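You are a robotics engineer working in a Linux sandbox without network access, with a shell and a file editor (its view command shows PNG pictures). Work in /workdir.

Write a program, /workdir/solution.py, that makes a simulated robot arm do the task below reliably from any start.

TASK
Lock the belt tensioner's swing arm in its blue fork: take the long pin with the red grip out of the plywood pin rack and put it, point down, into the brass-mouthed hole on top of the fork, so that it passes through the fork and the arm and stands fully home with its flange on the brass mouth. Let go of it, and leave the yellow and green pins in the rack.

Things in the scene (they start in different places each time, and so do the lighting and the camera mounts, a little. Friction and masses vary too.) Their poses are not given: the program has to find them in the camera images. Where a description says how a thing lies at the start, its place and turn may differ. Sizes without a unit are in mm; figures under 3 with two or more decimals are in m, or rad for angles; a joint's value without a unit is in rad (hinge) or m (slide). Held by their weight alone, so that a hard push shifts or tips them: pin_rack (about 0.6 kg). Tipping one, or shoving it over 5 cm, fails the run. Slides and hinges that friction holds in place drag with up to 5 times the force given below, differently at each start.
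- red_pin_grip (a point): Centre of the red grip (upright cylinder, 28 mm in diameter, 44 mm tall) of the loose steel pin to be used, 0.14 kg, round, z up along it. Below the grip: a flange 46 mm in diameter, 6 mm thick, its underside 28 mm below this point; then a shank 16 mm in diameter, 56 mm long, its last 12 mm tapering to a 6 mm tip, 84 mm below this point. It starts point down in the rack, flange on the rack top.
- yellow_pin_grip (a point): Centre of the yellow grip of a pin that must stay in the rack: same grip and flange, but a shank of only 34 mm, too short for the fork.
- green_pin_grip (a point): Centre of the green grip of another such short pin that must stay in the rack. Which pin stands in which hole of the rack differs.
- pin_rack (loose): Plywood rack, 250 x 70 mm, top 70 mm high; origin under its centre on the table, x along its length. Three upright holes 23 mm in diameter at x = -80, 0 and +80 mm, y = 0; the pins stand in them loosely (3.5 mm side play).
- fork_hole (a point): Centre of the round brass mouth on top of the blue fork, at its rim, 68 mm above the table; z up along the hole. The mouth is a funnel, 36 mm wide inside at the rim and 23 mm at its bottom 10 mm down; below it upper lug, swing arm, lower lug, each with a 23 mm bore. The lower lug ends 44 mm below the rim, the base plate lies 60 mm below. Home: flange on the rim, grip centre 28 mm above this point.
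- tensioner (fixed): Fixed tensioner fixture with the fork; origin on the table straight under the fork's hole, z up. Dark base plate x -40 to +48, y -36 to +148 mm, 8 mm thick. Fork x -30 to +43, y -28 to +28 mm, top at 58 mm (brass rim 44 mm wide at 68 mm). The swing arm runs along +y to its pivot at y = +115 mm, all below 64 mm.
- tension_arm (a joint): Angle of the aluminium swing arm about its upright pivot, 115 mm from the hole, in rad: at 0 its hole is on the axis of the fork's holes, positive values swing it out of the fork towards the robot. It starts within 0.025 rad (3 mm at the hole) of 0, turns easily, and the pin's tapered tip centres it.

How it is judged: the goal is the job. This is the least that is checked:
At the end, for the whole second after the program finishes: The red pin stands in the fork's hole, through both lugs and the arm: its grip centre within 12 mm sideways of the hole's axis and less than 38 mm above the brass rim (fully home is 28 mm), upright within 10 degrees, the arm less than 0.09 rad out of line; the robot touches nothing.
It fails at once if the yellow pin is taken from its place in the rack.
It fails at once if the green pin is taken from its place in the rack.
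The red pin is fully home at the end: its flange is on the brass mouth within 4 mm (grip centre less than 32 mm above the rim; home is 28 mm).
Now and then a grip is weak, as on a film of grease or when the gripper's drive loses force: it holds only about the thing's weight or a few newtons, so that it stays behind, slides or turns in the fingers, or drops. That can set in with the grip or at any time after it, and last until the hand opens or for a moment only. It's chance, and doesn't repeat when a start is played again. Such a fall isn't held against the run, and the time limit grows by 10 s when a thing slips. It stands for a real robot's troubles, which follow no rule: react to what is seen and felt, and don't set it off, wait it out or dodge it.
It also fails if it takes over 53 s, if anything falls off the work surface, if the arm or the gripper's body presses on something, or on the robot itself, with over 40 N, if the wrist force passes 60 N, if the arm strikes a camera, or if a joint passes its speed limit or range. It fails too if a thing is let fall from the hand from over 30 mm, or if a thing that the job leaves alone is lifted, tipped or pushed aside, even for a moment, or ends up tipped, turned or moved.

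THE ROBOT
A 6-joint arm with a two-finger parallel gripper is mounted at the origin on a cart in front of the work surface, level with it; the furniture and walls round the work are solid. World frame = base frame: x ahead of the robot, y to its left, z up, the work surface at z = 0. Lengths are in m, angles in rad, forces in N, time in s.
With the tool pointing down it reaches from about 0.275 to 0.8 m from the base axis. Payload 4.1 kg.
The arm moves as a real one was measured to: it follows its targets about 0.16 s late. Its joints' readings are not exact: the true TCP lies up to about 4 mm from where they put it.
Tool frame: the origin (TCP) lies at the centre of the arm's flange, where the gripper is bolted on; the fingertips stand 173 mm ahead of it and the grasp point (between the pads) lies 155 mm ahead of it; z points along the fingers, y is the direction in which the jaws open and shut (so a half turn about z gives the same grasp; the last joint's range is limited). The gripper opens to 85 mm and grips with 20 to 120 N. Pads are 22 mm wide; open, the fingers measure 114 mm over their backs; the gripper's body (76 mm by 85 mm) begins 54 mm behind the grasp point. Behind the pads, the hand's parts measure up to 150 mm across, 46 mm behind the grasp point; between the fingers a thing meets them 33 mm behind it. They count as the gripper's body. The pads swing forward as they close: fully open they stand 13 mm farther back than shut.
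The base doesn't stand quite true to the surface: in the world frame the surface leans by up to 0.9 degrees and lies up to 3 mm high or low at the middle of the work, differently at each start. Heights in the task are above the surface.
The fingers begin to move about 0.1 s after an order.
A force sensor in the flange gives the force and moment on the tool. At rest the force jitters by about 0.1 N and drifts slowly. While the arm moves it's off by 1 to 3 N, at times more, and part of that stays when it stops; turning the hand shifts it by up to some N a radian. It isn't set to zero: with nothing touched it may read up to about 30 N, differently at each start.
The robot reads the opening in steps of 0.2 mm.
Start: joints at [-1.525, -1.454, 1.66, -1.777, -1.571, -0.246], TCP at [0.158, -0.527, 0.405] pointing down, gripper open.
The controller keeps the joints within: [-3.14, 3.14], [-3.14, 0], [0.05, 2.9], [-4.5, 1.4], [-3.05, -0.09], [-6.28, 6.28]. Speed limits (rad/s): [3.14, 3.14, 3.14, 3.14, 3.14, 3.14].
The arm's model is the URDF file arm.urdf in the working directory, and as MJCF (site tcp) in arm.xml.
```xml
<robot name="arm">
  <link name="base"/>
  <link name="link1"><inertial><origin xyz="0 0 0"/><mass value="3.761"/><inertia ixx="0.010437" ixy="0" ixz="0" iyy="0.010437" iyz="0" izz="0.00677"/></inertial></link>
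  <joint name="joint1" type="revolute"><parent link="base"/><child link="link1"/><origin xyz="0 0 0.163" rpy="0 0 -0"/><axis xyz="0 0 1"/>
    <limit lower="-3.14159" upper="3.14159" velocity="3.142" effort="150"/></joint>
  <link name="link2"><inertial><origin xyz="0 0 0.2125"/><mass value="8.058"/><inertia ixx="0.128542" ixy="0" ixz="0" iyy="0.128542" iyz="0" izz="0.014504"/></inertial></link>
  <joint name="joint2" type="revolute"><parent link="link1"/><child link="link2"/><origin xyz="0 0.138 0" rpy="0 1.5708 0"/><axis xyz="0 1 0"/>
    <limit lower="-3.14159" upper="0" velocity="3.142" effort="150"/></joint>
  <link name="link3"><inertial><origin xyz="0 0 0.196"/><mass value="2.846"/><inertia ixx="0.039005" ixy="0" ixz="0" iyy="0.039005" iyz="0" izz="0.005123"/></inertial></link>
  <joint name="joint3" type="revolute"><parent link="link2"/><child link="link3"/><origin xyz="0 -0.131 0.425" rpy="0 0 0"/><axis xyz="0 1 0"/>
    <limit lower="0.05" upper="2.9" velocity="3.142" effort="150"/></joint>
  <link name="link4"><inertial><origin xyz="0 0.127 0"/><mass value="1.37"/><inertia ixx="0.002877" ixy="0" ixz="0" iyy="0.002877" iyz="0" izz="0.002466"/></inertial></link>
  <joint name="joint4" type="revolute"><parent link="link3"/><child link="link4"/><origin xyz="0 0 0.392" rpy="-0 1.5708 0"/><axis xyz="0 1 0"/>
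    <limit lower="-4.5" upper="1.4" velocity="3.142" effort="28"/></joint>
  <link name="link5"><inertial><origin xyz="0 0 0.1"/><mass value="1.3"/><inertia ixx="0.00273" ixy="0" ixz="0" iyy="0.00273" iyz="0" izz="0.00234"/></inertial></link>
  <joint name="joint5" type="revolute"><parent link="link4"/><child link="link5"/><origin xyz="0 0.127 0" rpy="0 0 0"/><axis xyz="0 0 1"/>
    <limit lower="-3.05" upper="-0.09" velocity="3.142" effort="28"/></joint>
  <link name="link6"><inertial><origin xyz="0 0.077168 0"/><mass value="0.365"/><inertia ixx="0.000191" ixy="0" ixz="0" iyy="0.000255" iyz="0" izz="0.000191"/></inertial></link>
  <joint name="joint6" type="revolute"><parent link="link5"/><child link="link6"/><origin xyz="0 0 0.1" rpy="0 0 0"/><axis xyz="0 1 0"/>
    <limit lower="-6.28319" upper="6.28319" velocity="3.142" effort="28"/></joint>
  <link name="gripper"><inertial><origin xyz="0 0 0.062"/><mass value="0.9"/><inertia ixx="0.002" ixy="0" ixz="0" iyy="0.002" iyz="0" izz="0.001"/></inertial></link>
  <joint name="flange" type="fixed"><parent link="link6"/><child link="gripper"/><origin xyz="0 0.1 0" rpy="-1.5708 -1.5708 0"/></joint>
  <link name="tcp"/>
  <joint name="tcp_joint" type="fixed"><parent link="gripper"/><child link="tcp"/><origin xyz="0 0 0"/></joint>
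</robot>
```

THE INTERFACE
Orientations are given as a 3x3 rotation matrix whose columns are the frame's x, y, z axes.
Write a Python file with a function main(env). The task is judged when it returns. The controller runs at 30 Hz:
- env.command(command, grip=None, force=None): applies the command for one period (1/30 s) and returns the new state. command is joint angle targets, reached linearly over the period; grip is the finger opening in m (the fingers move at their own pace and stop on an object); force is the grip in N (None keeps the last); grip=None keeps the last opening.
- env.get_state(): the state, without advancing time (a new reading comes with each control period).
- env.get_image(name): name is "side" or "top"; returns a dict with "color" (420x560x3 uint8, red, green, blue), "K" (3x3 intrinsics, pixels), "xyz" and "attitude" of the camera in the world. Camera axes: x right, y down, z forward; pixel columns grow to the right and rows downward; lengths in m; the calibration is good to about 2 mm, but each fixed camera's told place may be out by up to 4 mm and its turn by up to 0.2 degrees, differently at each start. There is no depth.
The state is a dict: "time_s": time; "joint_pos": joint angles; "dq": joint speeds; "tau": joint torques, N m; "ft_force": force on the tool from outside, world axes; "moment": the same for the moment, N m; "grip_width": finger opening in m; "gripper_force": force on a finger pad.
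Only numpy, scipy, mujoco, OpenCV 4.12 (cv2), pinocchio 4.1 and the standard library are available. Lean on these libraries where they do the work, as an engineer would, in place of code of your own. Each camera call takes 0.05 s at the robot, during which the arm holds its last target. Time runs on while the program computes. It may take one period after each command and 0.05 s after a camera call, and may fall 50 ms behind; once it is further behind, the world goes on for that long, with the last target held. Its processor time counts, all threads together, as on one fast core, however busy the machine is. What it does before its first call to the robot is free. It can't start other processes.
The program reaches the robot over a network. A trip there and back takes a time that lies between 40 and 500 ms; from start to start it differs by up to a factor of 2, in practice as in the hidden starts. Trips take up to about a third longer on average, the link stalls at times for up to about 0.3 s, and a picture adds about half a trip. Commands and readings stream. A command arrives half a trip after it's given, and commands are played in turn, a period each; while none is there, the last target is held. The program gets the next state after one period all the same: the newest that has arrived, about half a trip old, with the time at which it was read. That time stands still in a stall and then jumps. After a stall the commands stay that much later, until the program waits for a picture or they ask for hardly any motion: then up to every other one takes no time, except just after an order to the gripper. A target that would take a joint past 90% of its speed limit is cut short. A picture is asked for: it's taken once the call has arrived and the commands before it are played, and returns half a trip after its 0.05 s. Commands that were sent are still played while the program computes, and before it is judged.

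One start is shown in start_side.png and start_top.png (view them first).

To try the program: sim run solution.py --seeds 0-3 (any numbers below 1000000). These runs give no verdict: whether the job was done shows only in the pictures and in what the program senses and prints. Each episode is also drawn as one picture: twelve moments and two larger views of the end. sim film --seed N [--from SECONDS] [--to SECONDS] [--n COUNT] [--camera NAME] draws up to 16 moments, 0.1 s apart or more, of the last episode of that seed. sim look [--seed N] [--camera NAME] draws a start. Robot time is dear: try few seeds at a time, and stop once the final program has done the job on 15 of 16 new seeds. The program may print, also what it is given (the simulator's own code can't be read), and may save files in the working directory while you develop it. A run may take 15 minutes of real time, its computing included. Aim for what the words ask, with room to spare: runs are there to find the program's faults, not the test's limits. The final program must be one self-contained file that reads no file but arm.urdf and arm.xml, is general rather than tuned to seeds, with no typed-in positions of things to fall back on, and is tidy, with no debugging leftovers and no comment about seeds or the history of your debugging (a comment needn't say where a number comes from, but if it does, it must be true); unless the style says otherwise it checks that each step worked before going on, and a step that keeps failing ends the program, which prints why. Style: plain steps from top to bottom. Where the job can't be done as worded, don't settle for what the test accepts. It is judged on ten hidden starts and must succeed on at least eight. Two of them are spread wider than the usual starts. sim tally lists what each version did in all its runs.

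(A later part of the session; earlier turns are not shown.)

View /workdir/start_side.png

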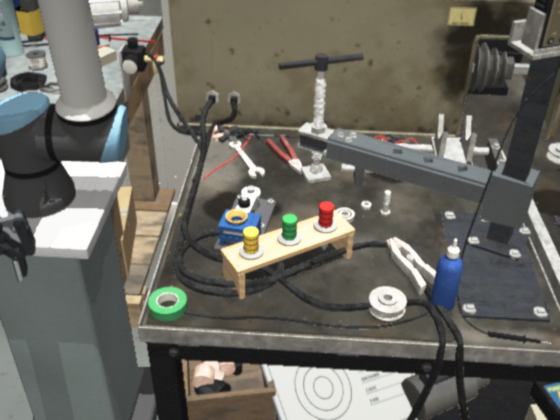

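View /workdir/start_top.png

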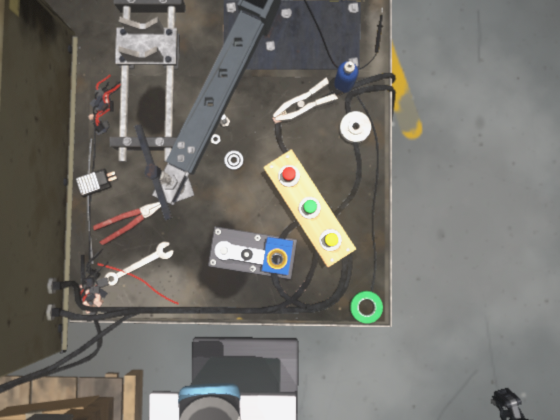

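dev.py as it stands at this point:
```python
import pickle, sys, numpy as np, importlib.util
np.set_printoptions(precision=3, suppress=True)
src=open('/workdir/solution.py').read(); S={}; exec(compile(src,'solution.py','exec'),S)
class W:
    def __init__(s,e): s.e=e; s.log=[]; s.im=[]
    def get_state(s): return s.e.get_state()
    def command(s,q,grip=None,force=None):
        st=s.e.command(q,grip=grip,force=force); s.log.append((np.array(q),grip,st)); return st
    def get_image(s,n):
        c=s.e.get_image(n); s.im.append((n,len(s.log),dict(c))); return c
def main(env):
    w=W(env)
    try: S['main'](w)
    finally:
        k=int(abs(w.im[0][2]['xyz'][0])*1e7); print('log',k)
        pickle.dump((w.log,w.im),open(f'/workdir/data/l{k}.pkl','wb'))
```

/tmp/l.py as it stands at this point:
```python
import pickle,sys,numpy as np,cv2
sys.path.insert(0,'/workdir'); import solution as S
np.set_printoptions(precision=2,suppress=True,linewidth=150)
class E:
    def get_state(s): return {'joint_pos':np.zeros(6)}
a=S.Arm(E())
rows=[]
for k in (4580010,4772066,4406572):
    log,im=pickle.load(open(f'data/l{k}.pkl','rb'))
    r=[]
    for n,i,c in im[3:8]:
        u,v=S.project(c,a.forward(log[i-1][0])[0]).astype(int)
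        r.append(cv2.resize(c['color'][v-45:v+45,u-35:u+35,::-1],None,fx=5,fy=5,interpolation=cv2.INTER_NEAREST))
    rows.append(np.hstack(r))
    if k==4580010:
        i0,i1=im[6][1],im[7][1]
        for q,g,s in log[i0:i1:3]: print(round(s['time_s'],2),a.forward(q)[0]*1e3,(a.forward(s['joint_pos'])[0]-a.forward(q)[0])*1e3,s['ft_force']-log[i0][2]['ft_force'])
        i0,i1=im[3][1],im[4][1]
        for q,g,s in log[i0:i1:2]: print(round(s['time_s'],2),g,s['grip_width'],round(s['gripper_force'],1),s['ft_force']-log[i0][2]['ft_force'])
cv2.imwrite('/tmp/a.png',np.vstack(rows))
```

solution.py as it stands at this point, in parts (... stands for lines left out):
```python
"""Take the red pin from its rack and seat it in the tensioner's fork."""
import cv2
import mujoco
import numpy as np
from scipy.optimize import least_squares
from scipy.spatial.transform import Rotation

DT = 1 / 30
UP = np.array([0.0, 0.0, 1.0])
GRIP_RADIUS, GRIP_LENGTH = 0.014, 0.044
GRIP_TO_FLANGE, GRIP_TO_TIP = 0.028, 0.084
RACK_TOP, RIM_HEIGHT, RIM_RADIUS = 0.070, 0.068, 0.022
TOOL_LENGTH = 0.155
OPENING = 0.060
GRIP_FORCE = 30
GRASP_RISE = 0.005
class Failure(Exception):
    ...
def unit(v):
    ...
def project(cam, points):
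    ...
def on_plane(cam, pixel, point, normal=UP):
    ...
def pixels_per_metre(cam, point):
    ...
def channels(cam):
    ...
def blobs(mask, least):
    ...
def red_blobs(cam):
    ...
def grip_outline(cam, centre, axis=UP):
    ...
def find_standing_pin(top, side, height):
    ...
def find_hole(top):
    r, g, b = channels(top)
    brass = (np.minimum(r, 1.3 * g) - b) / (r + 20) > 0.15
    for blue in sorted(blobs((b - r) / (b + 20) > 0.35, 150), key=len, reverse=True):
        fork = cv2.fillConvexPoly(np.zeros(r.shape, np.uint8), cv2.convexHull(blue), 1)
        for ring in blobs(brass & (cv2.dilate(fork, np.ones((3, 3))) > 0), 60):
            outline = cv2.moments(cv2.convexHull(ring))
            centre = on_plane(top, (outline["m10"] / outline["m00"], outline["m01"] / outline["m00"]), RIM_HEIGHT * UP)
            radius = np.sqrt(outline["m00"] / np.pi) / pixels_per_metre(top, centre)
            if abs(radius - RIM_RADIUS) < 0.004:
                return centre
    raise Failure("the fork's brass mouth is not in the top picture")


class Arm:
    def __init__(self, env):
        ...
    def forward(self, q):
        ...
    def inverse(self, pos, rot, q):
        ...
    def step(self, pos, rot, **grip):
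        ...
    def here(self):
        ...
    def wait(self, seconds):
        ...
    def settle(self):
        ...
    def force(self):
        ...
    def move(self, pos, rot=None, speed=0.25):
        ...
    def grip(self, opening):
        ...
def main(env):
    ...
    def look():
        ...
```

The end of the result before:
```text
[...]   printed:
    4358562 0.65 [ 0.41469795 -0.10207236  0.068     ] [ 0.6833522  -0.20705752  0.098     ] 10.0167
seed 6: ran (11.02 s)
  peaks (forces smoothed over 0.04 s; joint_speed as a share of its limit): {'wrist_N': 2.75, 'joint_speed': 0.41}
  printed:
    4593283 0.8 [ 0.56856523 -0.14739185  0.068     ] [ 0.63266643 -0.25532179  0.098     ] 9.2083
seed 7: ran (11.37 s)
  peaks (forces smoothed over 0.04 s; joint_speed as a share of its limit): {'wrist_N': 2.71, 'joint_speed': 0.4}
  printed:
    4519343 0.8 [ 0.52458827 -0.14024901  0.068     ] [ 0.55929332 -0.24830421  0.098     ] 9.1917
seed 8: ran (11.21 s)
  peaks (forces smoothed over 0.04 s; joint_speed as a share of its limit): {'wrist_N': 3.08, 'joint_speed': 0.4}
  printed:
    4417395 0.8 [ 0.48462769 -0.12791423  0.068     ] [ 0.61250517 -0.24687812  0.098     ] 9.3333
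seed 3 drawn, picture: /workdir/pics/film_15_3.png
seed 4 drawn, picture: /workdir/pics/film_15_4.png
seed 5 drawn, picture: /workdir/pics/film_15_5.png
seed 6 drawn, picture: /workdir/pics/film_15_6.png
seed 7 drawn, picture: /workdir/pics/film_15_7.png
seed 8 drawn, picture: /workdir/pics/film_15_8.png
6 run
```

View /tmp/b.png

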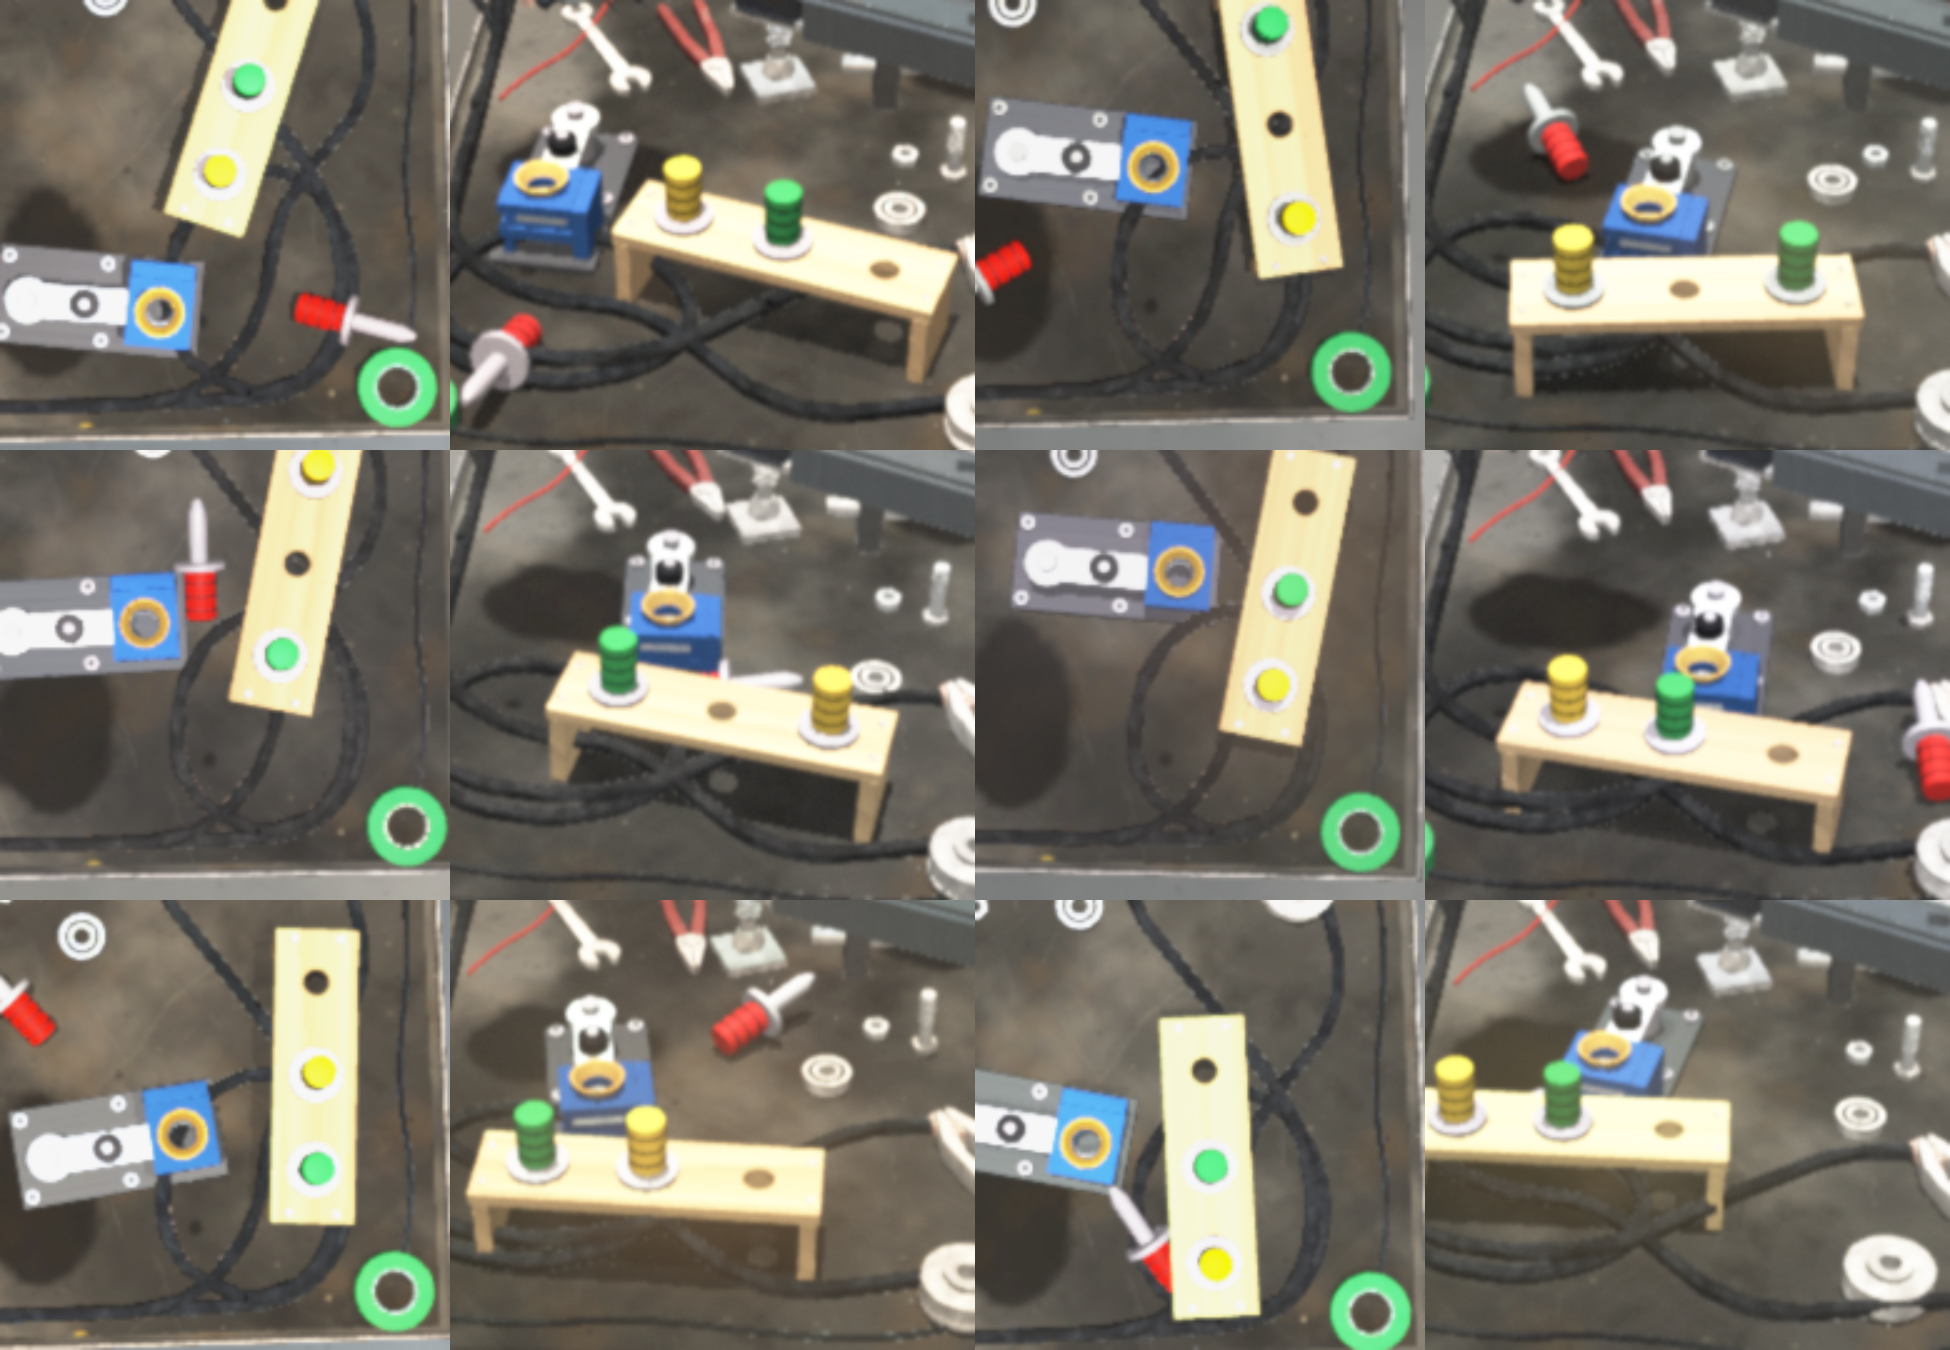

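```bash
cd /workdir; cat > solution.py <<'E'
"""Take the red pin from its rack and seat it in the tensioner's fork."""
import cv2
import mujoco
import numpy as np
from scipy.spatial.transform import Rotation

DT = 1 / 30
UP = np.array([0.0, 0.0, 1.0])

# The things, in m.
GRIP_RADIUS, GRIP_LENGTH = 0.014, 0.044
GRIP_TO_FLANGE, GRIP_TO_TIP = 0.028, 0.084
RACK_TOP, RIM_HEIGHT, RIM_RADIUS = 0.070, 0.068, 0.022

# The hand.
TOOL_LENGTH = 0.155     # flange to grasp point
OPENING = 0.060         # clears the pin's flange and keeps off the neighbouring pins
GRIP_FORCE = 25         # light enough that the pin slides before the wrist is overloaded
GRASP_RISE = 0.005      # grasp above the grip's centre, so the fingertips miss the flange
TOUCH_FORCE = 5
ATTEMPTS = 4


class Failure(Exception):
    """The job can't be carried on."""


class Retry(Exception):
    """This attempt went wrong; let go, look again and start over."""


def unit(v):
    return v / np.linalg.norm(v)


def level(v):
    return v * [1, 1, 0]


# ---------------------------------------------------------------- seeing

def project(cam, points):
    p = (np.asarray(points) - cam["xyz"]) @ cam["attitude"] @ cam["K"].T
    return p[..., :2] / p[..., 2:]


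def ray(cam, pixel):
    return unit(cam["attitude"] @ np.linalg.solve(cam["K"], [*pixel, 1.0]))


def on_plane(cam, pixel, point, normal=UP):
    direction = ray(cam, pixel)
    return cam["xyz"] + direction * ((point - cam["xyz"]) @ normal) / (direction @ normal)


def channels(cam):
    return cv2.split(cam["color"].astype(np.float32))


def blobs(mask, least):
    """Pixel coordinates of each connected patch of at least `least` pixels."""
    count, labels, stats, _ = cv2.connectedComponentsWithStats(mask.astype(np.uint8))
    return [np.argwhere(labels == i)[:, ::-1] for i in range(1, count) if stats[i, cv2.CC_STAT_AREA] >= least]


def centroid(outline):
    m = cv2.moments(outline)
    return np.array([m["m10"], m["m01"]]) / m["m00"]


def red_blobs(cam):
    """Red patches too thick to be wires."""
    r, g, b = channels(cam)
    mask = ((r - np.maximum(g, b)) / (r + 20) > 0.36).astype(np.uint8)
    return blobs(cv2.morphologyEx(mask, cv2.MORPH_OPEN, cv2.getStructuringElement(cv2.MORPH_ELLIPSE, (5, 5))), 40)


def grip_outline(cam, centre, axis=UP):
    across = unit(np.cross(axis, centre - cam["xyz"]))
    t = np.linspace(0, 2 * np.pi, 32, endpoint=False)[:, None]
    ring = centre + GRIP_RADIUS * (np.cos(t) * across + np.sin(t) * np.cross(axis, across))
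    ends = np.vstack([ring + axis * GRIP_LENGTH / 2, ring - axis * GRIP_LENGTH / 2])
    return cv2.convexHull(project(cam, ends).astype(np.float32))


def match_grip(cam, blob, centre, axis=UP):
    """Slide the grip's outline onto a red patch. Returns the pixel of its centre and the overlap, 0 to 1."""
    outline = grip_outline(cam, centre, axis)
    area = cv2.contourArea(outline)
    outline = outline - centroid(outline).astype(np.float32)
    pixel = blob.mean(0)
    for _ in range(5):
        depth = np.array([cv2.pointPolygonTest(outline, tuple(p), True) for p in blob - pixel])
        if not (depth > -1.5).any():
            break
        pixel = blob[depth > -1.5].mean(0)
    inside = (depth > 0).sum()
    return pixel, inside / (area + len(blob) - inside)


def find_standing_grip(top, side, height):
    """The pixels, in both pictures, of an upright red grip at about this height, or None."""
    found = []
    for top_blob in red_blobs(top):
        centre = on_plane(top, top_blob.mean(0), height * UP)
        for side_blob in red_blobs(side):
            if np.linalg.norm(project(side, centre) - side_blob.mean(0)) < 15:
                top_pixel, top_overlap = match_grip(top, top_blob, centre)
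                side_pixel, side_overlap = match_grip(side, side_blob, centre)
                found.append((min(top_overlap, side_overlap), top_pixel, side_pixel))
    overlap, *pixels = max(found, key=lambda f: f[0], default=[0])
    return pixels if overlap > 0.5 else None


def triangulate(cams, pixels, height=None):
    """The point nearest to the rays, and to the height if one is known."""
    rows = [np.eye(3) - np.outer(ray(c, p), ray(c, p)) for c, p in zip(cams, pixels)]
    values = [row @ c["xyz"] for row, c in zip(rows, cams)]
    if height is not None:
        rows, values = rows + [2 * UP], values + [2 * height]
    return np.linalg.lstsq(np.vstack(rows), np.hstack(values), rcond=None)[0]


def find_hole(top, height):
    """Centre of the brass ring that lies on a blue patch."""
    r, g, b = channels(top)
    brass = (np.minimum(r, 1.3 * g) - b) / (r + 20) > 0.15
    for blue in sorted(blobs((b - r) / (b + 20) > 0.35, 150), key=len, reverse=True):
        fork = cv2.fillConvexPoly(np.zeros(r.shape, np.uint8), cv2.convexHull(blue), 1)
        for ring in blobs(brass & (cv2.dilate(fork, np.ones((3, 3))) > 0), 60):
            outline = cv2.convexHull(ring)
            centre = on_plane(top, centroid(outline), height * UP)
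            radius = np.sqrt(cv2.contourArea(outline) / np.pi) * np.linalg.norm(centre - top["xyz"]) / top["K"][0, 0]
            if abs(radius - RIM_RADIUS) < 0.004:
                return centre
    raise Failure("the fork's brass mouth is not in the top picture")


class Cameras:
    """Both cameras, shifted so that they agree on where the pin stands in the rack."""

    def __init__(self, env):
        self.env = env
        cams = env.get_image("top"), env.get_image("side")
        height = RACK_TOP + GRIP_TO_FLANGE
        pixels = find_standing_grip(*cams, height)
        if pixels is None:
            raise Failure("the red pin is not in the pictures")
        self.pin = triangulate(cams, pixels, height)
        self.table = self.pin[2] - height
        self.places = {name: self.pin - ray(cam, pixel) * np.linalg.norm(self.pin - cam["xyz"])
                       for name, cam, pixel in zip(("top", "side"), cams, pixels)}
        self.first_top = dict(cams[0], xyz=self.places["top"])

    def picture(self, name):
        return dict(self.env.get_image(name), xyz=self.places[name])

    def sight_line(self, point):
        """Level direction in which the side camera looks at a point."""
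        return unit(level(point - self.places["side"]))


# ---------------------------------------------------------------- moving

class Arm:
    """Moves the grasp point. `pos` and `rot` are its last target."""

    def __init__(self, model, env):
        self.model, self.data, self.env = model, mujoco.MjData(model), env
        self.state = env.get_state()
        self.q = np.array(self.state["joint_pos"])
        self.pos, self.rot = self.forward(self.q)

    def forward(self, q):
        self.data.qpos[:] = q
        mujoco.mj_kinematics(self.model, self.data)
        rot = self.data.site_xmat[0].reshape(3, 3).copy()
        return self.data.site_xpos[0] + TOOL_LENGTH * rot[:, 2], rot

    def inverse(self, pos, rot, q):
        jac = np.zeros((6, 6))
        for _ in range(20):
            p, r = self.forward(q)
            error = np.r_[pos - p, Rotation.from_matrix(rot @ r.T).as_rotvec()]
            if np.abs(error).max() < 2e-5:
                return q
            mujoco.mj_comPos(self.model, self.data)
            mujoco.mj_jac(self.model, self.data, jac[:3], jac[3:], p, self.model.site_bodyid[0])
            q = q + np.linalg.solve(jac.T @ jac + 1e-6 * np.eye(6), jac.T @ error)
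        raise Failure(f"{np.round(pos, 3)} is out of reach")

    def step(self, pos, rot, **grip):
        self.q = self.inverse(pos, rot, self.q)
        self.pos, self.rot = pos, rot
        self.state = self.env.command(self.q, **grip)

    def measured(self):
        return self.forward(self.state["joint_pos"])[0]

    def wait(self, seconds):
        states, end = [], self.state["time_s"] + seconds
        while self.state["time_s"] < end:
            self.step(self.pos, self.rot)
            states.append(self.state)
        return states

    def settle(self):
        for _ in range(25):
            self.wait(0.06)
            if np.abs(self.state["dq"]).max() < 0.01 and np.linalg.norm(self.measured() - self.pos) < 0.001:
                return

    def force(self):
        return np.mean([s["ft_force"] for s in self.wait(0.1)], axis=0)

    def move(self, pos, rot=None, speed=0.2):
        """Smooth straight move."""
        p0, r0 = self.pos, self.rot
        turn = Rotation.from_matrix((r0 if rot is None else rot) @ r0.T).as_rotvec()
        seconds = 0.35 + max(np.linalg.norm(pos - p0) / speed, np.linalg.norm(turn) / 1.0)
        for t in np.linspace(0, 1, int(seconds / DT) + 1)[1:]:
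            s = t ** 3 * (10 - 15 * t + 6 * t * t)
            self.step(p0 + s * (pos - p0), Rotation.from_rotvec(s * turn).as_matrix() @ r0)

    def feel(self, goal, speed, rest_force):
        """Move to the goal unless something is touched. Returns the touch's force, or None."""
        last_reading, arrived = None, None
        while arrived is None or self.state["time_s"] < arrived + 0.45:
            touch = self.state["ft_force"] - rest_force
            if np.linalg.norm(touch) > TOUCH_FORCE:
                self.step(self.measured(), self.rot)
                return touch
            way = goal - self.pos
            if np.linalg.norm(way) > speed * DT:
                way = unit(way) * speed * DT
            elif arrived is None:
                arrived = self.state["time_s"]
            stalled = self.state["time_s"] == last_reading
            last_reading = self.state["time_s"]
            self.step(self.pos if stalled else self.pos + way, self.rot)
        return None

    def grip(self, opening):
        """Order the fingers and wait until they stand still."""
        self.step(self.pos, self.rot, grip=opening, force=GRIP_FORCE)
        self.wait(0.6)
        for _ in range(20):
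            before = self.state["grip_width"]
            self.wait(0.1)
            if abs(self.state["grip_width"] - before) < 0.0003:
                return

    def holds_grip(self):
        return abs(self.state["grip_width"] - 2 * GRIP_RADIUS) < 0.004


# ---------------------------------------------------------------- the steps

def hand_down(jaw):
    return np.column_stack([np.cross(UP, jaw), jaw, -UP])


def pin_in_hand(arm, cams):
    """Where the side camera sees the grip's centre, relative to the grasp point."""
    arm.settle()
    side, hand = cams.picture("side"), arm.measured()
    near = [b for b in red_blobs(side) if np.linalg.norm(b.mean(0) - project(side, hand)) < 25]
    pixel, overlap = max((match_grip(side, b, hand) for b in near), key=lambda m: m[1], default=(None, 0))
    if not arm.holds_grip() or overlap < 0.4:
        raise Retry("the pin is no longer in the fingers")
    offset = on_plane(side, pixel, hand, arm.rot[:, 0]) - hand
    print("DBG inhand", round(arm.state["time_s"], 1), np.round(offset * 1e3, 1), round(overlap, 2), arm.state["grip_width"], round(arm.state["gripper_force"]))
    return offset


def take_standing_pin(arm, cams, pin):
    """Grasp the upright pin, with the jaws across the side camera's view, and start it out of its hole."""
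    arm.step(arm.pos, arm.rot, grip=OPENING, force=GRIP_FORCE)
    arm.move(pin + 0.07 * UP, hand_down(np.cross(UP, cams.sight_line(pin))), speed=0.35)
    arm.move(pin + GRASP_RISE * UP, speed=0.08)
    arm.settle()
    arm.grip(0)
    if not arm.holds_grip():
        raise Retry(f"the fingers closed to {arm.state['grip_width'] * 1000:.0f} mm, not on the grip")
    arm.move(arm.pos + 0.025 * UP, speed=0.1)
    if pin_in_hand(arm, cams)[2] < -GRASP_RISE - 0.006:
        arm.move(pin + GRASP_RISE * UP, speed=0.05)
        raise Retry("the pin slid in the fingers")


def carry_to_fork(arm, cams, hole):
    """Carry the pin over the other pins and hang its tip just above the mouth."""
    height = cams.table + RACK_TOP + GRIP_TO_FLANGE + GRIP_LENGTH / 2 + GRIP_TO_TIP + GRASP_RISE + 0.02
    arm.move(level(arm.pos) + height * UP)
    arm.move(level(hole) + height * UP)
    arm.move(hole + (GRIP_TO_TIP + GRASP_RISE + 0.02) * UP)


def lower_into_hole(arm, goal, speed, rest_force):
    """Lower the pin, giving way sideways wherever it catches."""
    for _ in range(8):
        touch = arm.feel(goal, speed, rest_force)
        if touch is None:
            return
        print("DBG touch", touch, arm.pos - goal)
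        give = 0.002 * level(touch) / max(np.linalg.norm(level(touch)), 1.0)
        goal = goal + give
        arm.move(arm.pos + give + 0.002 * UP)
        arm.settle()
    raise Failure("the pin keeps catching in the fork")


def insert(arm, cams, hole):
    home = hole + GRIP_TO_FLANGE * UP
    offset = pin_in_hand(arm, cams)
    arm.move(level(home - offset) + arm.pos[2] * UP)
    rest_force = arm.force()
    lower_into_hole(arm, home - offset + 0.02 * UP, 0.03, rest_force)
    seat = level(arm.pos) + (home - pin_in_hand(arm, cams))[2] * UP
    lower_into_hole(arm, seat + 0.007 * UP, 0.02, rest_force)
    t = arm.feel(level(arm.pos) + (seat[2] - 0.006) * UP, 0.003, rest_force)
    print("DBG seat", t, (arm.pos - seat) * 1e3)


def let_go_and_stand_back(arm, lookout):
    arm.settle()
    arm.grip(OPENING)
    arm.move(arm.pos + 0.07 * UP, speed=0.15)
    arm.move(lookout, speed=0.4)
    arm.settle()


def do_job(model, env):
    arm = Arm(model, env)
    lookout = arm.pos
    cams = Cameras(env)
    pin = cams.pin
    hole = find_hole(cams.first_top, cams.table + RIM_HEIGHT)
    home = hole + GRIP_TO_FLANGE * UP

    for _ in range(ATTEMPTS):
        try:
            take_standing_pin(arm, cams, pin)
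            carry_to_fork(arm, cams, hole)
            insert(arm, cams, hole)
        except Retry as why:
            print(f"Trouble at {arm.state['time_s']:.0f} s: {why}.")
        let_go_and_stand_back(arm, lookout)

        pictures = cams.picture("top"), cams.picture("side")
        pixels = find_standing_grip(*pictures, home[2])
        if pixels is None:
            raise Failure("the pin has fallen")
        pin = triangulate(pictures, pixels)
        print("DBG end", np.round((pin - home) * 1e3, 1))
        if np.linalg.norm(level(pin - home)) < 0.008 and pin[2] - home[2] < 0.006:
            return
    raise Failure(f"the pin is not home after {ATTEMPTS} attempts")


def main(env):
    try:
        do_job(mujoco.MjModel.from_xml_path("arm.xml"), env)
        print("Done: the red pin stands home in the fork.")
    except Failure as why:
        print(f"Stopped: {why}.")
E
sim run dev.py --seeds 10-21 | grep -v drawn
```

```text
seed 10: ran (23.48 s)
  peaks (forces smoothed over 0.04 s; joint_speed as a share of its limit): {'wrist_N': 14.85, 'joint_speed': 0.41}
  printed:
    DBG inhand 6.0 [-1.7 -0.2 -6.9] 0.77 0.027405000000000002 26
    DBG inhand 9.2 [-1.7 -0.2 -8.2] 0.84 0.027405000000000002 26
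    DBG inhand 12.3 [-2.  -0.2 -8.1] 0.86 0.027405000000000002 26
    DBG seat [-0.549  0.803  5.832] [ 0.051 -0.022 -1.753]
    DBG end [-0.6  0.4 -0.6]
    Done: the red pin stands home in the fork.
    log 4624527
seed 11: ran (23.26 s)
  peaks (forces smoothed over 0.04 s; joint_speed as a share of its limit): {'wrist_N': 15.24, 'joint_speed': 0.41}
  printed:
    DBG inhand 5.8 [-5.2 -0.8 -6.2] 0.86 0.027216 26
    DBG inhand 9.0 [-5.  -0.7 -6.3] 0.83 0.027216 26
    DBG inhand 12.2 [-5.2 -0.8 -6.7] 0.85 0.027216 26
    DBG seat [-0.545  0.467  4.958] [ 0.087 -0.043 -1.373]
    DBG end [ 0.2  0.1 -0.4]
    Done: the red pin stands home in the fork.
    log 4293572
seed 12: ran (24.24 s)
  peaks (forces smoothed over 0.04 s; joint_speed as a share of its limit): {'wrist_N': 11.74, 'joint_speed': 0.41}
  printed:
    DBG inhand 5.8 [-3.  -0.  -7.1] 0.86 0.027405000000000002 25
    DBG inhand 9.4 [-4.8 -0.  -6.6] 0.85 0.027405000000000002 25
    DBG inhand 12.6 [-4.7 -0.  -7.4] 0.83 0.027405000000000002 25
    DBG seat [-1.574  0.617  5.332] [ 0.038 -0.027 -4.53 ]
    DBG end [-0.2  0.9 -3.1]
    Done: the red pin stands home in the fork.
    log 4270740
seed 13: ran (22.33 s)
  peaks (forces smoothed over 0.04 s; joint_speed as a share of its limit): {'wrist_N': 14.33, 'joint_speed': 0.4}
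  printed:
    DBG inhand 5.4 [-1.8 -0.2 -6.7] 0.87 0.027405000000000002 26
    DBG inhand 8.6 [-2.3 -0.3 -6.8] 0.89 0.027405000000000002 26
    DBG inhand 11.7 [-2.5 -0.3 -6.9] 0.87 0.027405000000000002 26
    DBG seat [-1.181  0.481  5.183] [ 0.009 -0.01  -0.941]
    DBG end [-0.1  0.3  0.4]
    Done: the red pin stands home in the fork.
    log 4714395
seed 14: ran (24.67 s)
  peaks (forces smoothed over 0.04 s; joint_speed as a share of its limit): {'wrist_N': 3.65, 'joint_speed': 0.42}
  printed:
    DBG inhand 5.9 [-2.8 -0.1 -6.1] 0.9 0.027405000000000002 25
    DBG inhand 9.2 [-4.4 -0.1 -8.1] 0.86 0.027405000000000002 25
    DBG inhand 12.3 [-4.6 -0.1 -7. ] 0.9 0.027405000000000002 25
    DBG seat None [ 0.  0. -6.]
    DBG end [ 0.2 -0.  -3.8]
    Done: the red pin stands home in the fork.
    log 4258632
seed 15: ran (22.87 s)
  peaks (forces smoothed over 0.04 s; joint_speed as a share of its limit): {'wrist_N': 14.88, 'joint_speed': 0.41}
  printed:
    DBG inhand 5.5 [-2.2 -0.3 -6.6] 0.82 0.027216 25
    DBG inhand 9.2 [-2.5 -0.3 -7.3] 0.82 0.027216 25
    DBG inhand 12.6 [-2.4 -0.3 -7. ] 0.85 0.027216 25
    DBG seat [-0.704 -0.613  5.416] [ 0.08  -0.051 -0.102]
    DBG end [-0.4 -0.2  1.4]
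    Done: the red pin stands home in the fork.
    log 4341332
seed 16: ran (23.34 s)
  peaks (forces smoothed over 0.04 s; joint_speed as a share of its limit): {'wrist_N': 10.58, 'joint_speed': 0.41}
  printed:
    DBG inhand 5.9 [-1.5  0.1 -7.2] 0.9 0.027405000000000002 26
    DBG inhand 9.4 [-2.6  0.1 -4.3] 0.88 0.027405000000000002 26
    DBG inhand 12.6 [-3.3  0.2 -7.4] 0.87 0.027405000000000002 26
    DBG seat [-1.22   0.41   6.545] [ 0.107 -0.049 -2.907]
    DBG end [-0.1  0.4 -2.8]
    Done: the red pin stands home in the fork.
    log 4376471
seed 17: ran (23.08 s)
  peaks (forces smoothed over 0.04 s; joint_speed as a share of its limit): {'wrist_N': 12.81, 'joint_speed': 0.39}
  printed:
    DBG inhand 5.8 [-4.5 -0.2 -7.6] 0.89 0.027405000000000002 27
    DBG inhand 9.3 [-5.2 -0.2 -7.1] 0.94 0.027405000000000002 27
    DBG inhand 12.4 [-5.6 -0.2 -7.1] 0.92 0.027405000000000002 27
    DBG seat [-0.275 -0.057  5.563] [ 0.089 -0.049 -0.388]
    DBG end [-0.3  0.  -0.1]
    Done: the red pin stands home in the fork.
    log 4526558
seed 18: ran (24.54 s)
  peaks (forces smoothed over 0.04 s; joint_speed as a share of its limit): {'wrist_N': 13.68, 'joint_speed': 0.41}
  printed:
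    DBG inhand 6.2 [-1.8  0.1 -7.6] 0.87 0.027405000000000002 26
    DBG inhand 9.9 [-3.6  0.1 -7.1] 0.86 0.027405000000000002 26
    DBG inhand 13.1 [-3.4  0.1 -6.2] 0.89 0.027405000000000002 26
    DBG seat [-0.391 -0.571  5.512] [ 0.089 -0.052 -2.561]
    DBG end [ 0.4 -0.9 -0.6]
    Done: the red pin stands home in the fork.
    log 4117182
seed 19: ran (24.97 s)
  peaks (forces smoothed over 0.04 s; joint_speed as a share of its limit): {'wrist_N': 15.44, 'joint_speed': 0.43}
  printed:
    DBG inhand 6.1 [-0.6  0.  -6.9] 0.88 0.027405000000000002 25
    DBG inhand 9.5 [-2.1  0.  -7.3] 0.88 0.027405000000000002 25
    DBG inhand 12.7 [-2.2  0.  -8.2] 0.83 0.027405000000000002 25
    DBG seat [-0.792  0.505  5.014] [ 0.07  -0.038 -3.585]
    DBG end [ 0.3 -0.4 -1.8]
    Done: the red pin stands home in the fork.
    log 4274001
seed 20: stopped at 17.54 s: the force at the wrist passed 60 N (17.54 s)
  peaks (forces smoothed over 0.04 s; joint_speed as a share of its limit): {'wrist_N': 61.88, 'joint_speed': 0.39}
  printed:
    DBG inhand 5.7 [ -1.8  -0.2 -30.3] 0.85 0.027783000000000002 3
    Trouble at 7 s: the pin slid in the fingers.
    DBG end [ -19.  -104.5    2.1]
    DBG inhand 16.3 [ -1.6  -0.2 -11.3] 0.87 0.027216 30
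    Trouble at 17 s: the pin slid in the fingers.
    log 4528122
seed 21: ran (22.98 s)
  peaks (forces smoothed over 0.04 s; joint_speed as a share of its limit): {'wrist_N': 11.74, 'joint_speed': 0.4}
  printed:
    DBG inhand 5.9 [-1.5  0.  -6.1] 0.88 0.027405000000000002 26
    DBG inhand 9.4 [-1.6  0.  -3.6] 0.84 0.027405000000000002 26
    DBG inhand 12.6 [-2.3  0.  -5.3] 0.86 0.027405000000000002 26
    DBG seat [-0.71   0.398  5.109] [ 0.049 -0.03   0.05 ]
    DBG end [-1.3  1.4 -0.2]
    Done: the red pin stands home in the fork.
    log 4771686
12 run
```

```bash
cd /workdir; cat > /tmp/l.py <<'E'
import pickle,sys,numpy as np,cv2,mujoco
sys.path.insert(0,'/workdir'); import solution as S
np.set_printoptions(precision=1,suppress=True,linewidth=150)
class E:
    def get_state(s): return {'joint_pos':np.zeros(6)}
a=S.Arm(mujoco.MjModel.from_xml_path('arm.xml'),E())
log,im=pickle.load(open(f'data/l{sys.argv[1]}.pkl','rb'))
f0=log[0][2]['ft_force']
for t0,t1 in eval(sys.argv[2]):
  for q,g,s in log[::int(sys.argv[3]) if len(sys.argv)>3 else 3]:
    if t0<s['time_s']<t1: print(round(s['time_s'],2),a.forward(q)[0]*1e3,a.forward(s['joint_pos'])[0]*1e3,round(s['grip_width']*1e3,1),round(s['gripper_force'],1),s['ft_force']-f0)
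E
python3 /tmp/l.py 4528122 "[(4,8.5),(14.5,18)]"; ls data | grep 4528; sim film --seed 20 --from 4.5 --to 17.5 --n 16
```

```text
4.06 [ 482.6 -185.4  103.2] [ 482.6 -185.4  103.2] 52.9 0.0 [ 1.5 -0.1  1. ]
4.16 [ 482.6 -185.4  103.2] [ 482.6 -185.4  103.2] 38.0 0.0 [ 1.5 -0.2  1.1]
4.26 [ 482.6 -185.4  103.2] [ 482.8 -185.5  103.5] 27.4 25.4 [1.3 0.5 4.1]
4.38 [ 482.6 -185.4  103.2] [ 482.7 -185.5  103.5] 27.4 25.4 [1.3 0.2 4.1]
4.45 [ 482.6 -185.4  103.2] [ 482.7 -185.5  103.4] 27.4 25.0 [ 2.  -0.2  3. ]
4.58 [ 482.6 -185.4  103.2] [ 482.7 -185.4  103.3] 27.8 3.5 [ 2.1 -0.3  1. ]
4.68 [ 482.6 -185.4  103.2] [ 482.6 -185.4  103.3] 28.0 3.2 [ 2.3 -0.2  0.9]
4.77 [ 482.6 -185.4  105.1] [ 482.6 -185.4  103.3] 28.0 3.2 [ 2.  -0.2  0.8]
4.88 [ 482.6 -185.4  110.7] [ 482.6 -185.4  103.3] 28.0 3.2 [ 2.1 -0.4  1. ]
4.98 [ 482.6 -185.4  118.3] [ 482.6 -185.3  103.7] 28.0 3.1 [ 1.8 -0.  -0. ]
5.08 [ 482.6 -185.4  124.8] [ 482.5 -185.3  105.8] 28.0 2.9 [ 1.6  0.1 -0.2]
5.17 [ 482.6 -185.4  127.9] [ 482.5 -185.3  110.4] 28.0 2.6 [ 1.7  0.4 -0.6]
5.26 [ 482.6 -185.4  128.2] [ 482.6 -185.4  116.5] 27.8 2.6 [ 0.3  0.8 -0.3]
5.38 [ 482.6 -185.4  128.2] [ 482.6 -185.4  123.8] 27.8 3.2 [0.7 0.4 0.1]
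5.47 [ 482.6 -185.4  128.2] [ 482.6 -185.4  126.5] 27.8 3.2 [0.3 0.7 0.2]
5.57 [ 482.6 -185.4  128.2] [ 482.6 -185.4  127.7] 27.8 3.2 [ 0.8  0.7 -0.2]
5.67 [ 482.6 -185.4  128.2] [ 482.6 -185.4  128. ] 27.8 3.2 [ 1.1  0.9 -0.2]
6.07 [ 482.6 -185.4  128.1] [ 482.5 -185.4  128.2] 27.8 3.2 [ 1.1  0.6 -0.6]
6.17 [ 482.6 -185.4  126.7] [ 482.5 -185.4  128.2] 27.8 3.2 [ 0.7  0.4 -0.5]
6.27 [ 482.6 -185.4  123.4] [ 482.6 -185.4  128.1] 27.8 3.3 [0.6 0.6 0.2]
6.36 [ 482.6 -185.4  118.5] [ 482.6 -185.4  127.9] 27.8 3.3 [0.4 0.4 0.6]
6.47 [ 482.6 -185.4  112.9] [ 482.6 -185.4  126.4] 27.8 3.6 [1.  0.2 0.8]
6.57 [ 482.6 -185.4  108. ] [ 482.6 -185.4  123.2] 27.8 4.2 [ 0.9 -0.4  0.5]
6.67 [ 482.6 -185.4  104.6] [ 482.6 -185.4  118.6] 27.8 3.3 [1.8 0.7 0.9]
6.78 [ 482.6 -185.4  103.3] [ 482.6 -185.4  113.1] 27.8 3.3 [1.4 1.1 1.2]
6.87 [ 482.6 -185.4  103.2] [ 482.7 -185.4  108.9] 27.8 3.2 [1.3 0.3 0.8]
6.97 [ 482.6 -185.4  103.2] [ 482.6 -185.4  105.6] 28.0 3.2 [1.1 0.3 0.7]
7.05 [ 482.6 -185.4  103.2] [ 482.6 -185.4  104.2] 28.0 3.2 [0.9 0.2 1.1]
7.16 [ 482.6 -185.4  103.2] [ 482.6 -185.4  103.5] 28.0 3.2 [ 1.2 -0.1  0.9]
7.28 [ 482.6 -185.4  103.2] [ 482.6 -185.4  103.3] 28.0 3.2 [ 0.9 -0.1  0.9]
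7.37 [ 482.6 -185.4  103.2] [ 482.6 -185.4  103.3] 28.0 3.2 [1.1 0.2 0.9]
7.47 [ 482.6 -185.4  103.2] [ 482.6 -185.4  103.3] 29.1 0.0 [0.7 0.  0.9]
7.57 [ 482.6 -185.4  103.2] [ 482.6 -185.4  103.2] 42.3 0.0 [0.4 0.1 0.6]
7.67 [ 482.6 -185.4  103.2] [ 482.6 -185.4  103.2] 58.4 0.0 [ 0.7 -0.3  0.5]
7.77 [ 482.6 -185.4  103.2] [ 482.6 -185.4  103.2] 59.9 0.0 [0.4 0.1 0.2]
7.88 [ 482.6 -185.4  103.2] [ 482.6 -185.4  103.2] 59.9 0.0 [0.6 0.  0.3]
7.96 [ 482.6 -185.4  103.2] [ 482.6 -185.4  103.2] 59.9 0.0 [0.6 0.  0.3]
8.07 [ 482.6 -185.4  104.3] [ 482.6 -185.4  103.2] 59.9 0.0 [ 0.5 -0.1  0.5]
8.18 [ 482.6 -185.4  110.4] [ 482.6 -185.4  103.2] 59.9 0.0 [ 0.6 -0.   0.2]
8.27 [ 482.6 -185.4  122.5] [ 482.5 -185.4  103.4] 59.9 0.0 [ 0.6 -0.  -0. ]
8.36 [ 482.6 -185.4  138.2] [ 482.5 -185.3  105. ] 59.9 0.0 [ 0.9  0.1 -0.4]
8.47 [ 482.6 -185.4  153.9] [ 482.5 -185.3  111.5] 59.9 0.0 [ 1.2  0.1 -0.8]
14.55 [ 479.7 -185.8  103.4] [ 479.7 -185.8  103.4] 59.9 0.0 [1.1 1.  0.7]
14.67 [ 479.7 -185.8  103.4] [ 479.7 -185.8  103.4] 59.9 0.0 [1.2 0.7 0.7]
14.78 [ 479.7 -185.8  103.4] [ 479.7 -185.8  103.4] 59.9 0.0 [1.4 0.8 0.7]
14.88 [ 479.7 -185.8  103.4] [ 479.7 -185.8  103.4] 45.5 0.0 [1.3 0.7 0.9]
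14.97 [ 479.7 -185.8  103.4] [ 479.7 -185.8  103.4] 33.1 1.5 [2.4 0.9 1.3]
15.09 [ 479.7 -185.8  103.4] [ 480.1 -185.9  103.8] 27.4 26.2 [3.9 1.1 4.4]
15.17 [ 479.7 -185.8  103.4] [ 480.1 -185.9  103.8] 27.4 26.2 [4.  0.7 4.4]
15.29 [ 479.7 -185.8  103.4] [ 480.1 -185.9  103.8] 27.4 26.2 [4.  0.8 4.2]
15.39 [ 479.7 -185.8  104.4] [ 480.1 -185.9  103.8] 27.4 26.2 [4.  0.8 4.2]
15.47 [ 479.7 -185.8  109.3] [ 480.1 -185.9  103.8] 27.4 26.2 [3.9 0.9 3.9]
15.59 [ 479.7 -185.8  117.2] [ 480.  -185.9  103.9] 27.4 25.7 [ 4.1  0.4 -0.8]
15.68 [ 479.7 -185.8  124.5] [ 479.7 -185.8  105.2] 27.4 25.6 [ 4.1  0.4 -2.3]
15.79 [ 479.7 -185.8  128. ] [ 479.7 -185.8  110.4] 27.4 25.5 [ 4.1  0.8 -2.2]
15.88 [ 479.7 -185.8  128.3] [ 479.8 -185.8  116.7] 27.6 13.3 [ 2.6  0.6 -1.3]
15.97 [ 479.7 -185.8  128.3] [ 479.8 -185.8  122.1] 27.6 9.3 [ 2.5  0.3 -0.2]
16.09 [ 479.7 -185.8  128.3] [ 479.8 -185.8  126.7] 27.2 30.1 [ 2.8  1.  -1.8]
16.19 [ 479.7 -185.8  128.3] [ 479.8 -185.8  127.9] 27.2 30.2 [ 3.5  1.  -2.4]
16.28 [ 479.7 -185.8  128.3] [ 479.8 -185.8  128.2] 27.2 30.2 [ 3.6  0.7 -2.1]
16.65 [ 479.7 -185.8  128. ] [ 479.8 -185.8  128.3] 27.2 30.2 [ 3.7  0.6 -2.4]
16.73 [ 479.7 -185.8  126. ] [ 479.8 -185.8  128.3] 27.2 30.2 [ 3.3  0.8 -2.2]
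16.85 [ 479.7 -185.8  122.1] [ 479.8 -185.8  128.2] 27.2 30.2 [ 3.1  0.8 -1.3]
16.95 [ 479.7 -185.8  116.8] [ 479.8 -185.8  127.6] 27.2 30.2 [ 3.3  0.2 -1.1]
17.05 [ 479.7 -185.8  111.3] [ 479.8 -185.8  125.4] 27.2 30.2 [2.2 0.8 0.2]
17.15 [ 479.7 -185.8  106.8] [ 479.8 -185.8  121.8] 27.2 30.2 [ 2.4  1.1 -0.3]
17.24 [ 479.7 -185.8  104.1] [ 479.8 -185.8  117.4] 27.2 30.3 [ 2.6  0.4 -0.3]
17.36 [ 479.7 -185.8  103.4] [ 479.8 -185.8  111.5] 27.2 30.3 [ 2.6 -0.2 -0.3]
17.45 [ 479.7 -185.8  103.4] [ 480.2 -186.3  108.8] 27.2 34.8 [-9.7  6.4 43. ]
l4528122.pkl
picture: /workdir/pics/part_0_20.png
```

```bash
cd /workdir; python3 - <<'E'
s=open('solution.py').read()
def rep(a,b):
    global s
    assert s.count(a)==1,a
    s=s.replace(a,b)
rep(s[s.index("# The hand."):s.index("class Failure")],'''# The hand, in m, N and s.
TOOL_LENGTH = 0.155     # flange to grasp point
OPENING = 0.058         # clears the pin's flange and keeps off the neighbouring pins
GRIP_FORCE = 25
GRASP_RISE = 0.005      # grasp above the grip's centre, so the fingertips miss the flange
TOUCH_FORCE = 5
FEEL_SPEED = 0.010      # the arm is stiff and answers late: contact must be met slowly
SEAT_SPEED = 0.003
LAST_START = 36         # a later attempt would not finish in time


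''')
rep('''    inside = (depth > 0).sum()
    return pixel, inside / (area + len(blob) - inside)''','''    spill = (depth <= 0) & (depth > -5)
    return pixel, (depth > 0).sum() / (area + spill.sum())''')
rep("overlap > 0.5 else","overlap > 0.55 else")
rep('''                self.step(self.measured(), self.rot)
''','''                self.step(self.measured() + 0.001 * UP, self.rot)
''')
rep('"""Move to the goal unless something is touched. Returns the touch\'s force, or None."""','"""Go down to the goal, but ease off at a touch. Returns the touch\'s force, or None."""')
s=s[:s.index("def hand_down")]+'''def pin_in_hand(arm, cams):
    """Where the side camera sees the centre of the held grip."""
    arm.settle()
    side, hand = cams.picture("side"), arm.measured()
    near = [b for b in red_blobs(side) if np.linalg.norm(b.mean(0) - project(side, hand)) < 30]
    pixel, overlap = max((match_grip(side, b, hand) for b in near), key=lambda m: m[1], default=(None, 0))
    arm.wait(0.1)
    if not arm.holds_grip():
        raise Retry("the pin has left the fingers")
    if overlap < 0.4:
        raise Failure("the fingers hold something, but the red grip is not seen in them")
    return on_plane(side, pixel, hand, arm.rot[:, 0])


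def grasp(arm, cams, pin):
    """Grasp the upright pin from above, with the jaws across the side camera's view."""
    jaw = np.cross(UP, cams.sight_line(pin))
    arm.step(arm.pos, arm.rot, grip=OPENING, force=GRIP_FORCE)
    arm.move(pin + 0.07 * UP, np.column_stack([np.cross(UP, jaw), jaw, -UP]), speed=0.35)
    arm.move(pin + GRASP_RISE * UP, speed=0.08)
    arm.settle()
    arm.grip(0)
    if not arm.holds_grip():
        raise Retry(f"the fingers closed to {arm.state['grip_width'] * 1000:.0f} mm, not on the grip")


def start_out_of_rack(arm, cams, pin):
    """Lift the pin half out of its hole. If it does not come along firmly, set it back."""
    lift = 0.025
    arm.move(arm.pos + lift * UP, speed=0.1)
    risen = pin_in_hand(arm, cams)[2] - pin[2]
    if risen < lift - 0.007 or arm.state["gripper_force"] < GRIP_FORCE / 2:
        arm.feel(arm.pos - max(risen - 0.002, 0) * UP, FEEL_SPEED, arm.force())
        raise Retry("the grip is weak or the pin slid in it")


def carry_to_fork(arm, cams, hole):
    """Carry the pin above the other pins and hang its tip over the mouth."""
    hang = GRIP_TO_TIP + GRASP_RISE
    pin_tops = cams.table + RACK_TOP + GRIP_TO_FLANGE + GRIP_LENGTH / 2
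    height = pin_tops + hang + 0.03
    arm.move(level(arm.pos) + height * UP)
    arm.move(level(hole) + height * UP)
    arm.move(hole + (hang + 0.015) * UP)
    arm.move(arm.pos + level(hole - pin_in_hand(arm, cams)))


def insert(arm, cams, home):
    """Lower the pin in stages, giving way sideways where it catches, until its flange lands."""
    rest_force = arm.force()
    for _ in range(10):
        gap = pin_in_hand(arm, cams)[2] - home[2]
        if gap < 0.010:
            arm.feel(arm.pos - (gap + 0.009) * UP, SEAT_SPEED, rest_force)
            return
        touch = arm.feel(arm.pos - min(gap - 0.006, 0.045) * UP, FEEL_SPEED, rest_force)
        if touch is not None:
            arm.move(arm.pos + 0.0025 * level(touch) / max(np.linalg.norm(level(touch)), 1.0))
    raise Failure("the pin keeps catching in the fork")


def let_go_and_stand_back(arm, lookout):
    arm.settle()
    arm.grip(OPENING)
    if arm.state["grip_width"] < OPENING - 0.008:
        raise Failure("the fingers do not open")
    arm.move(arm.pos + 0.07 * UP, speed=0.15)
    arm.move(lookout, speed=0.4)
    arm.settle()


def find_pin_again(cams, home):
    """The centre of the grip, provided the pin stands in the rack or in the fork."""
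    pictures = cams.picture("top"), cams.picture("side")
    pixels = find_standing_grip(*pictures, home[2])
    if pixels is not None:
        pin = triangulate(pictures, pixels)
        if stands_at(pin, home) or stands_at(pin, cams.pin, within=0.02):
            return pin
    raise Failure("the pin stands in neither the fork nor the rack, and a fallen pin can't be picked up")


def stands_at(pin, place, within=0.009):
    return np.linalg.norm(level(pin - place)) < within


def do_job(model, env):
    arm = Arm(model, env)
    lookout = arm.pos
    cams = Cameras(env)
    pin = cams.pin
    hole = find_hole(cams.first_top, cams.table + RIM_HEIGHT)
    home = hole + GRIP_TO_FLANGE * UP

    while arm.state["time_s"] < LAST_START:
        try:
            grasp(arm, cams, pin)
            if not stands_at(pin, home):
                start_out_of_rack(arm, cams, pin)
                carry_to_fork(arm, cams, hole)
            insert(arm, cams, home)
        except Retry as why:
            print(f"Trouble at {arm.state['time_s']:.0f} s: {why}.")
        let_go_and_stand_back(arm, lookout)
        pin = find_pin_again(cams, home)
        if stands_at(pin, home) and pin[2] - home[2] < 0.006:
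            return pin - home
    raise Failure("the pin is not home and there is no time for another attempt")


def main(env):
    try:
        miss = 1000 * do_job(mujoco.MjModel.from_xml_path("arm.xml"), env)
        print(f"Done: the red pin is seen {np.hypot(*miss[:2]):.1f} mm off the fork's axis, {miss[2]:+.1f} mm from home height.")
    except Failure as why:
        print(f"Stopped: {why}.")
'''
open('solution.py','w').write(s)
E
cat > /tmp/o.py <<'E'
import pickle,sys,glob,numpy as np,cv2,time
sys.path.insert(0,'/workdir'); import solution as S
np.set_printoptions(precision=1,suppress=True,linewidth=150)
class Env:
    def __init__(s,t,d): s.d={'top':t,'side':d}
    def get_image(s,n): return s.d[n]
P=[]
for f in sorted(glob.glob('data/l*')):
    l,im=pickle.load(open(f,'rb')); P.append((im[0][2],im[1][2]))
for f in sorted(glob.glob('data/d*')): P.append(pickle.load(open(f,'rb'))[:2])
rng=np.random.default_rng(0)
for t,s in P:
    t0=time.time();c=S.Cameras(Env(t,s)); h=S.find_hole(c.first_top,c.table+.068); dt=time.time()-t0
    ov=[max(S.match_grip(k,b,c.pin)[1] for b in S.red_blobs(k) if np.linalg.norm(b.mean(0)-S.project(k,c.pin))<12) for k in(t,s)]
    res=[]
    for g in ([.6,.6,.6],[1.25,1.25,1.25],[1.15,1,.8],[.85,1,1.15]):
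        a,b=[dict(k,color=np.clip(k['color']*np.array(g),0,255).astype(np.uint8)) for k in(t,s)]
        try:
            c2=S.Cameras(Env(a,b)); h2=S.find_hole(c2.first_top,c2.table+.068); res.append(round(1e3*max(np.linalg.norm(c2.pin-c.pin),np.linalg.norm(h2-h)),1))
        except S.Failure as e: res.append(str(e)[:12])
    print(c.pin*1e3,h*1e3,np.round(ov,2).tolist(),round(dt,2),*res)
for f in sorted(glob.glob('data/d*')):
    d=pickle.load(open(f,'rb')); print(S.find_standing_grip(d[2],d[3],.096))
E
python3 /tmp/o.py
```

```text
[ 611.8 -235.6   98.8] [ 474.2 -103.    68.8] [0.77, 0.88] 0.03 0.1 0.0 0.3 0.9
[ 588.7 -140.    97.6] [449.9 -63.4  67.6] [0.82, 0.92] 0.01 0.1 0.4 0.5 0.6
[ 596.8 -233.    98.6] [475.9 -79.   68.6] [0.72, 0.81] 0.01 0.0 0.7 0.2 0.4
[ 589.5 -134.9   97.9] [463.9 -59.8  67.9] [0.76, 0.87] 0.01 0.1 0.3 0.1 0.7
[ 431.5 -170.7   98.3] [502.2 -88.8  68.3] [0.83, 0.87] 0.01 0.1 0.2 0.6 0.5
[ 482.5 -237.5   97.7] [442.7 -81.2  67.7] [0.74, 0.83] 0.01 0.2 the red pin  0.3 the red pin 
[ 666.5 -216.2   98.6] [ 529.7 -100.7   68.6] [0.74, 0.87] 0.01 0.1 0.5 0.3 0.8
[ 538.4 -209.3   98.4] [ 549.5 -100.9   68.4] [0.82, 0.82] 0.01 0.2 0.6 0.3 0.7
[ 557.  -267.8   97.6] [ 518.3 -132.6   67.6] [0.79, 0.88] 0.02 0.5 0.2 the fork's b 0.8
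[ 482.6 -185.4   98.2] [498.7 -81.3  68.2] [0.83, 0.84] 0.02 0.3 0.5 0.4 0.3
[ 512.2 -209.    98.7] [436.5 -94.5  68.7] [0.86, 0.87] 0.01 0.0 0.3 0.6 0.3
[ 497.9 -168.4   99.1] [431.1 -65.9  69.1] [0.82, 0.72] 0.01 the red pin  0.4 the fork's b the red pin 
[ 495.4 -190.    98.6] [435.4 -96.9  68.6] [0.83, 0.84] 0.01 0.1 0.4 the fork's b 0.2
[ 624.3 -245.6   98. ] [ 534.  -129.9   68. ] [0.73, 0.85] 0.01 0.1 0.7 the fork's b 0.5
[ 564.2 -240.9   97.6] [ 464.  -114.4   67.6] [0.82, 0.87] 0.01 0.1 0.2 0.8 0.6
[ 682.4 -206.5   98.2] [ 413.8 -101.5   68.2] [0.75, 0.82] 0.01 0.1 0.4 0.4 0.5
[ 573.7 -218.5   98. ] [524.1 -87.4  68. ] [0.76, 0.88] 0.01 0.3 0.5 0.3 0.4
[ 613.3 -247.3   97.8] [ 485.3 -128.3   67.8] [0.72, 0.86] 0.01 0.2 0.5 0.4 0.9
[ 556.9 -247.3   98.4] [ 522.2 -139.3   68.4] [0.81, 0.79] 0.01 0.0 0.4 0.5 0.6
[ 633.  -252.5   98.9] [ 569.  -144.7   68.9] [0.75, 0.88] 0.01 0.2 0.2 the fork's b 0.4
[ 555.  -167.5   98.3] [494.8 -66.7  68.3] [0.81, 0.84] 0.01 0.1 0.2 0.4 the red pin 
None
None
None
None
None
None
```

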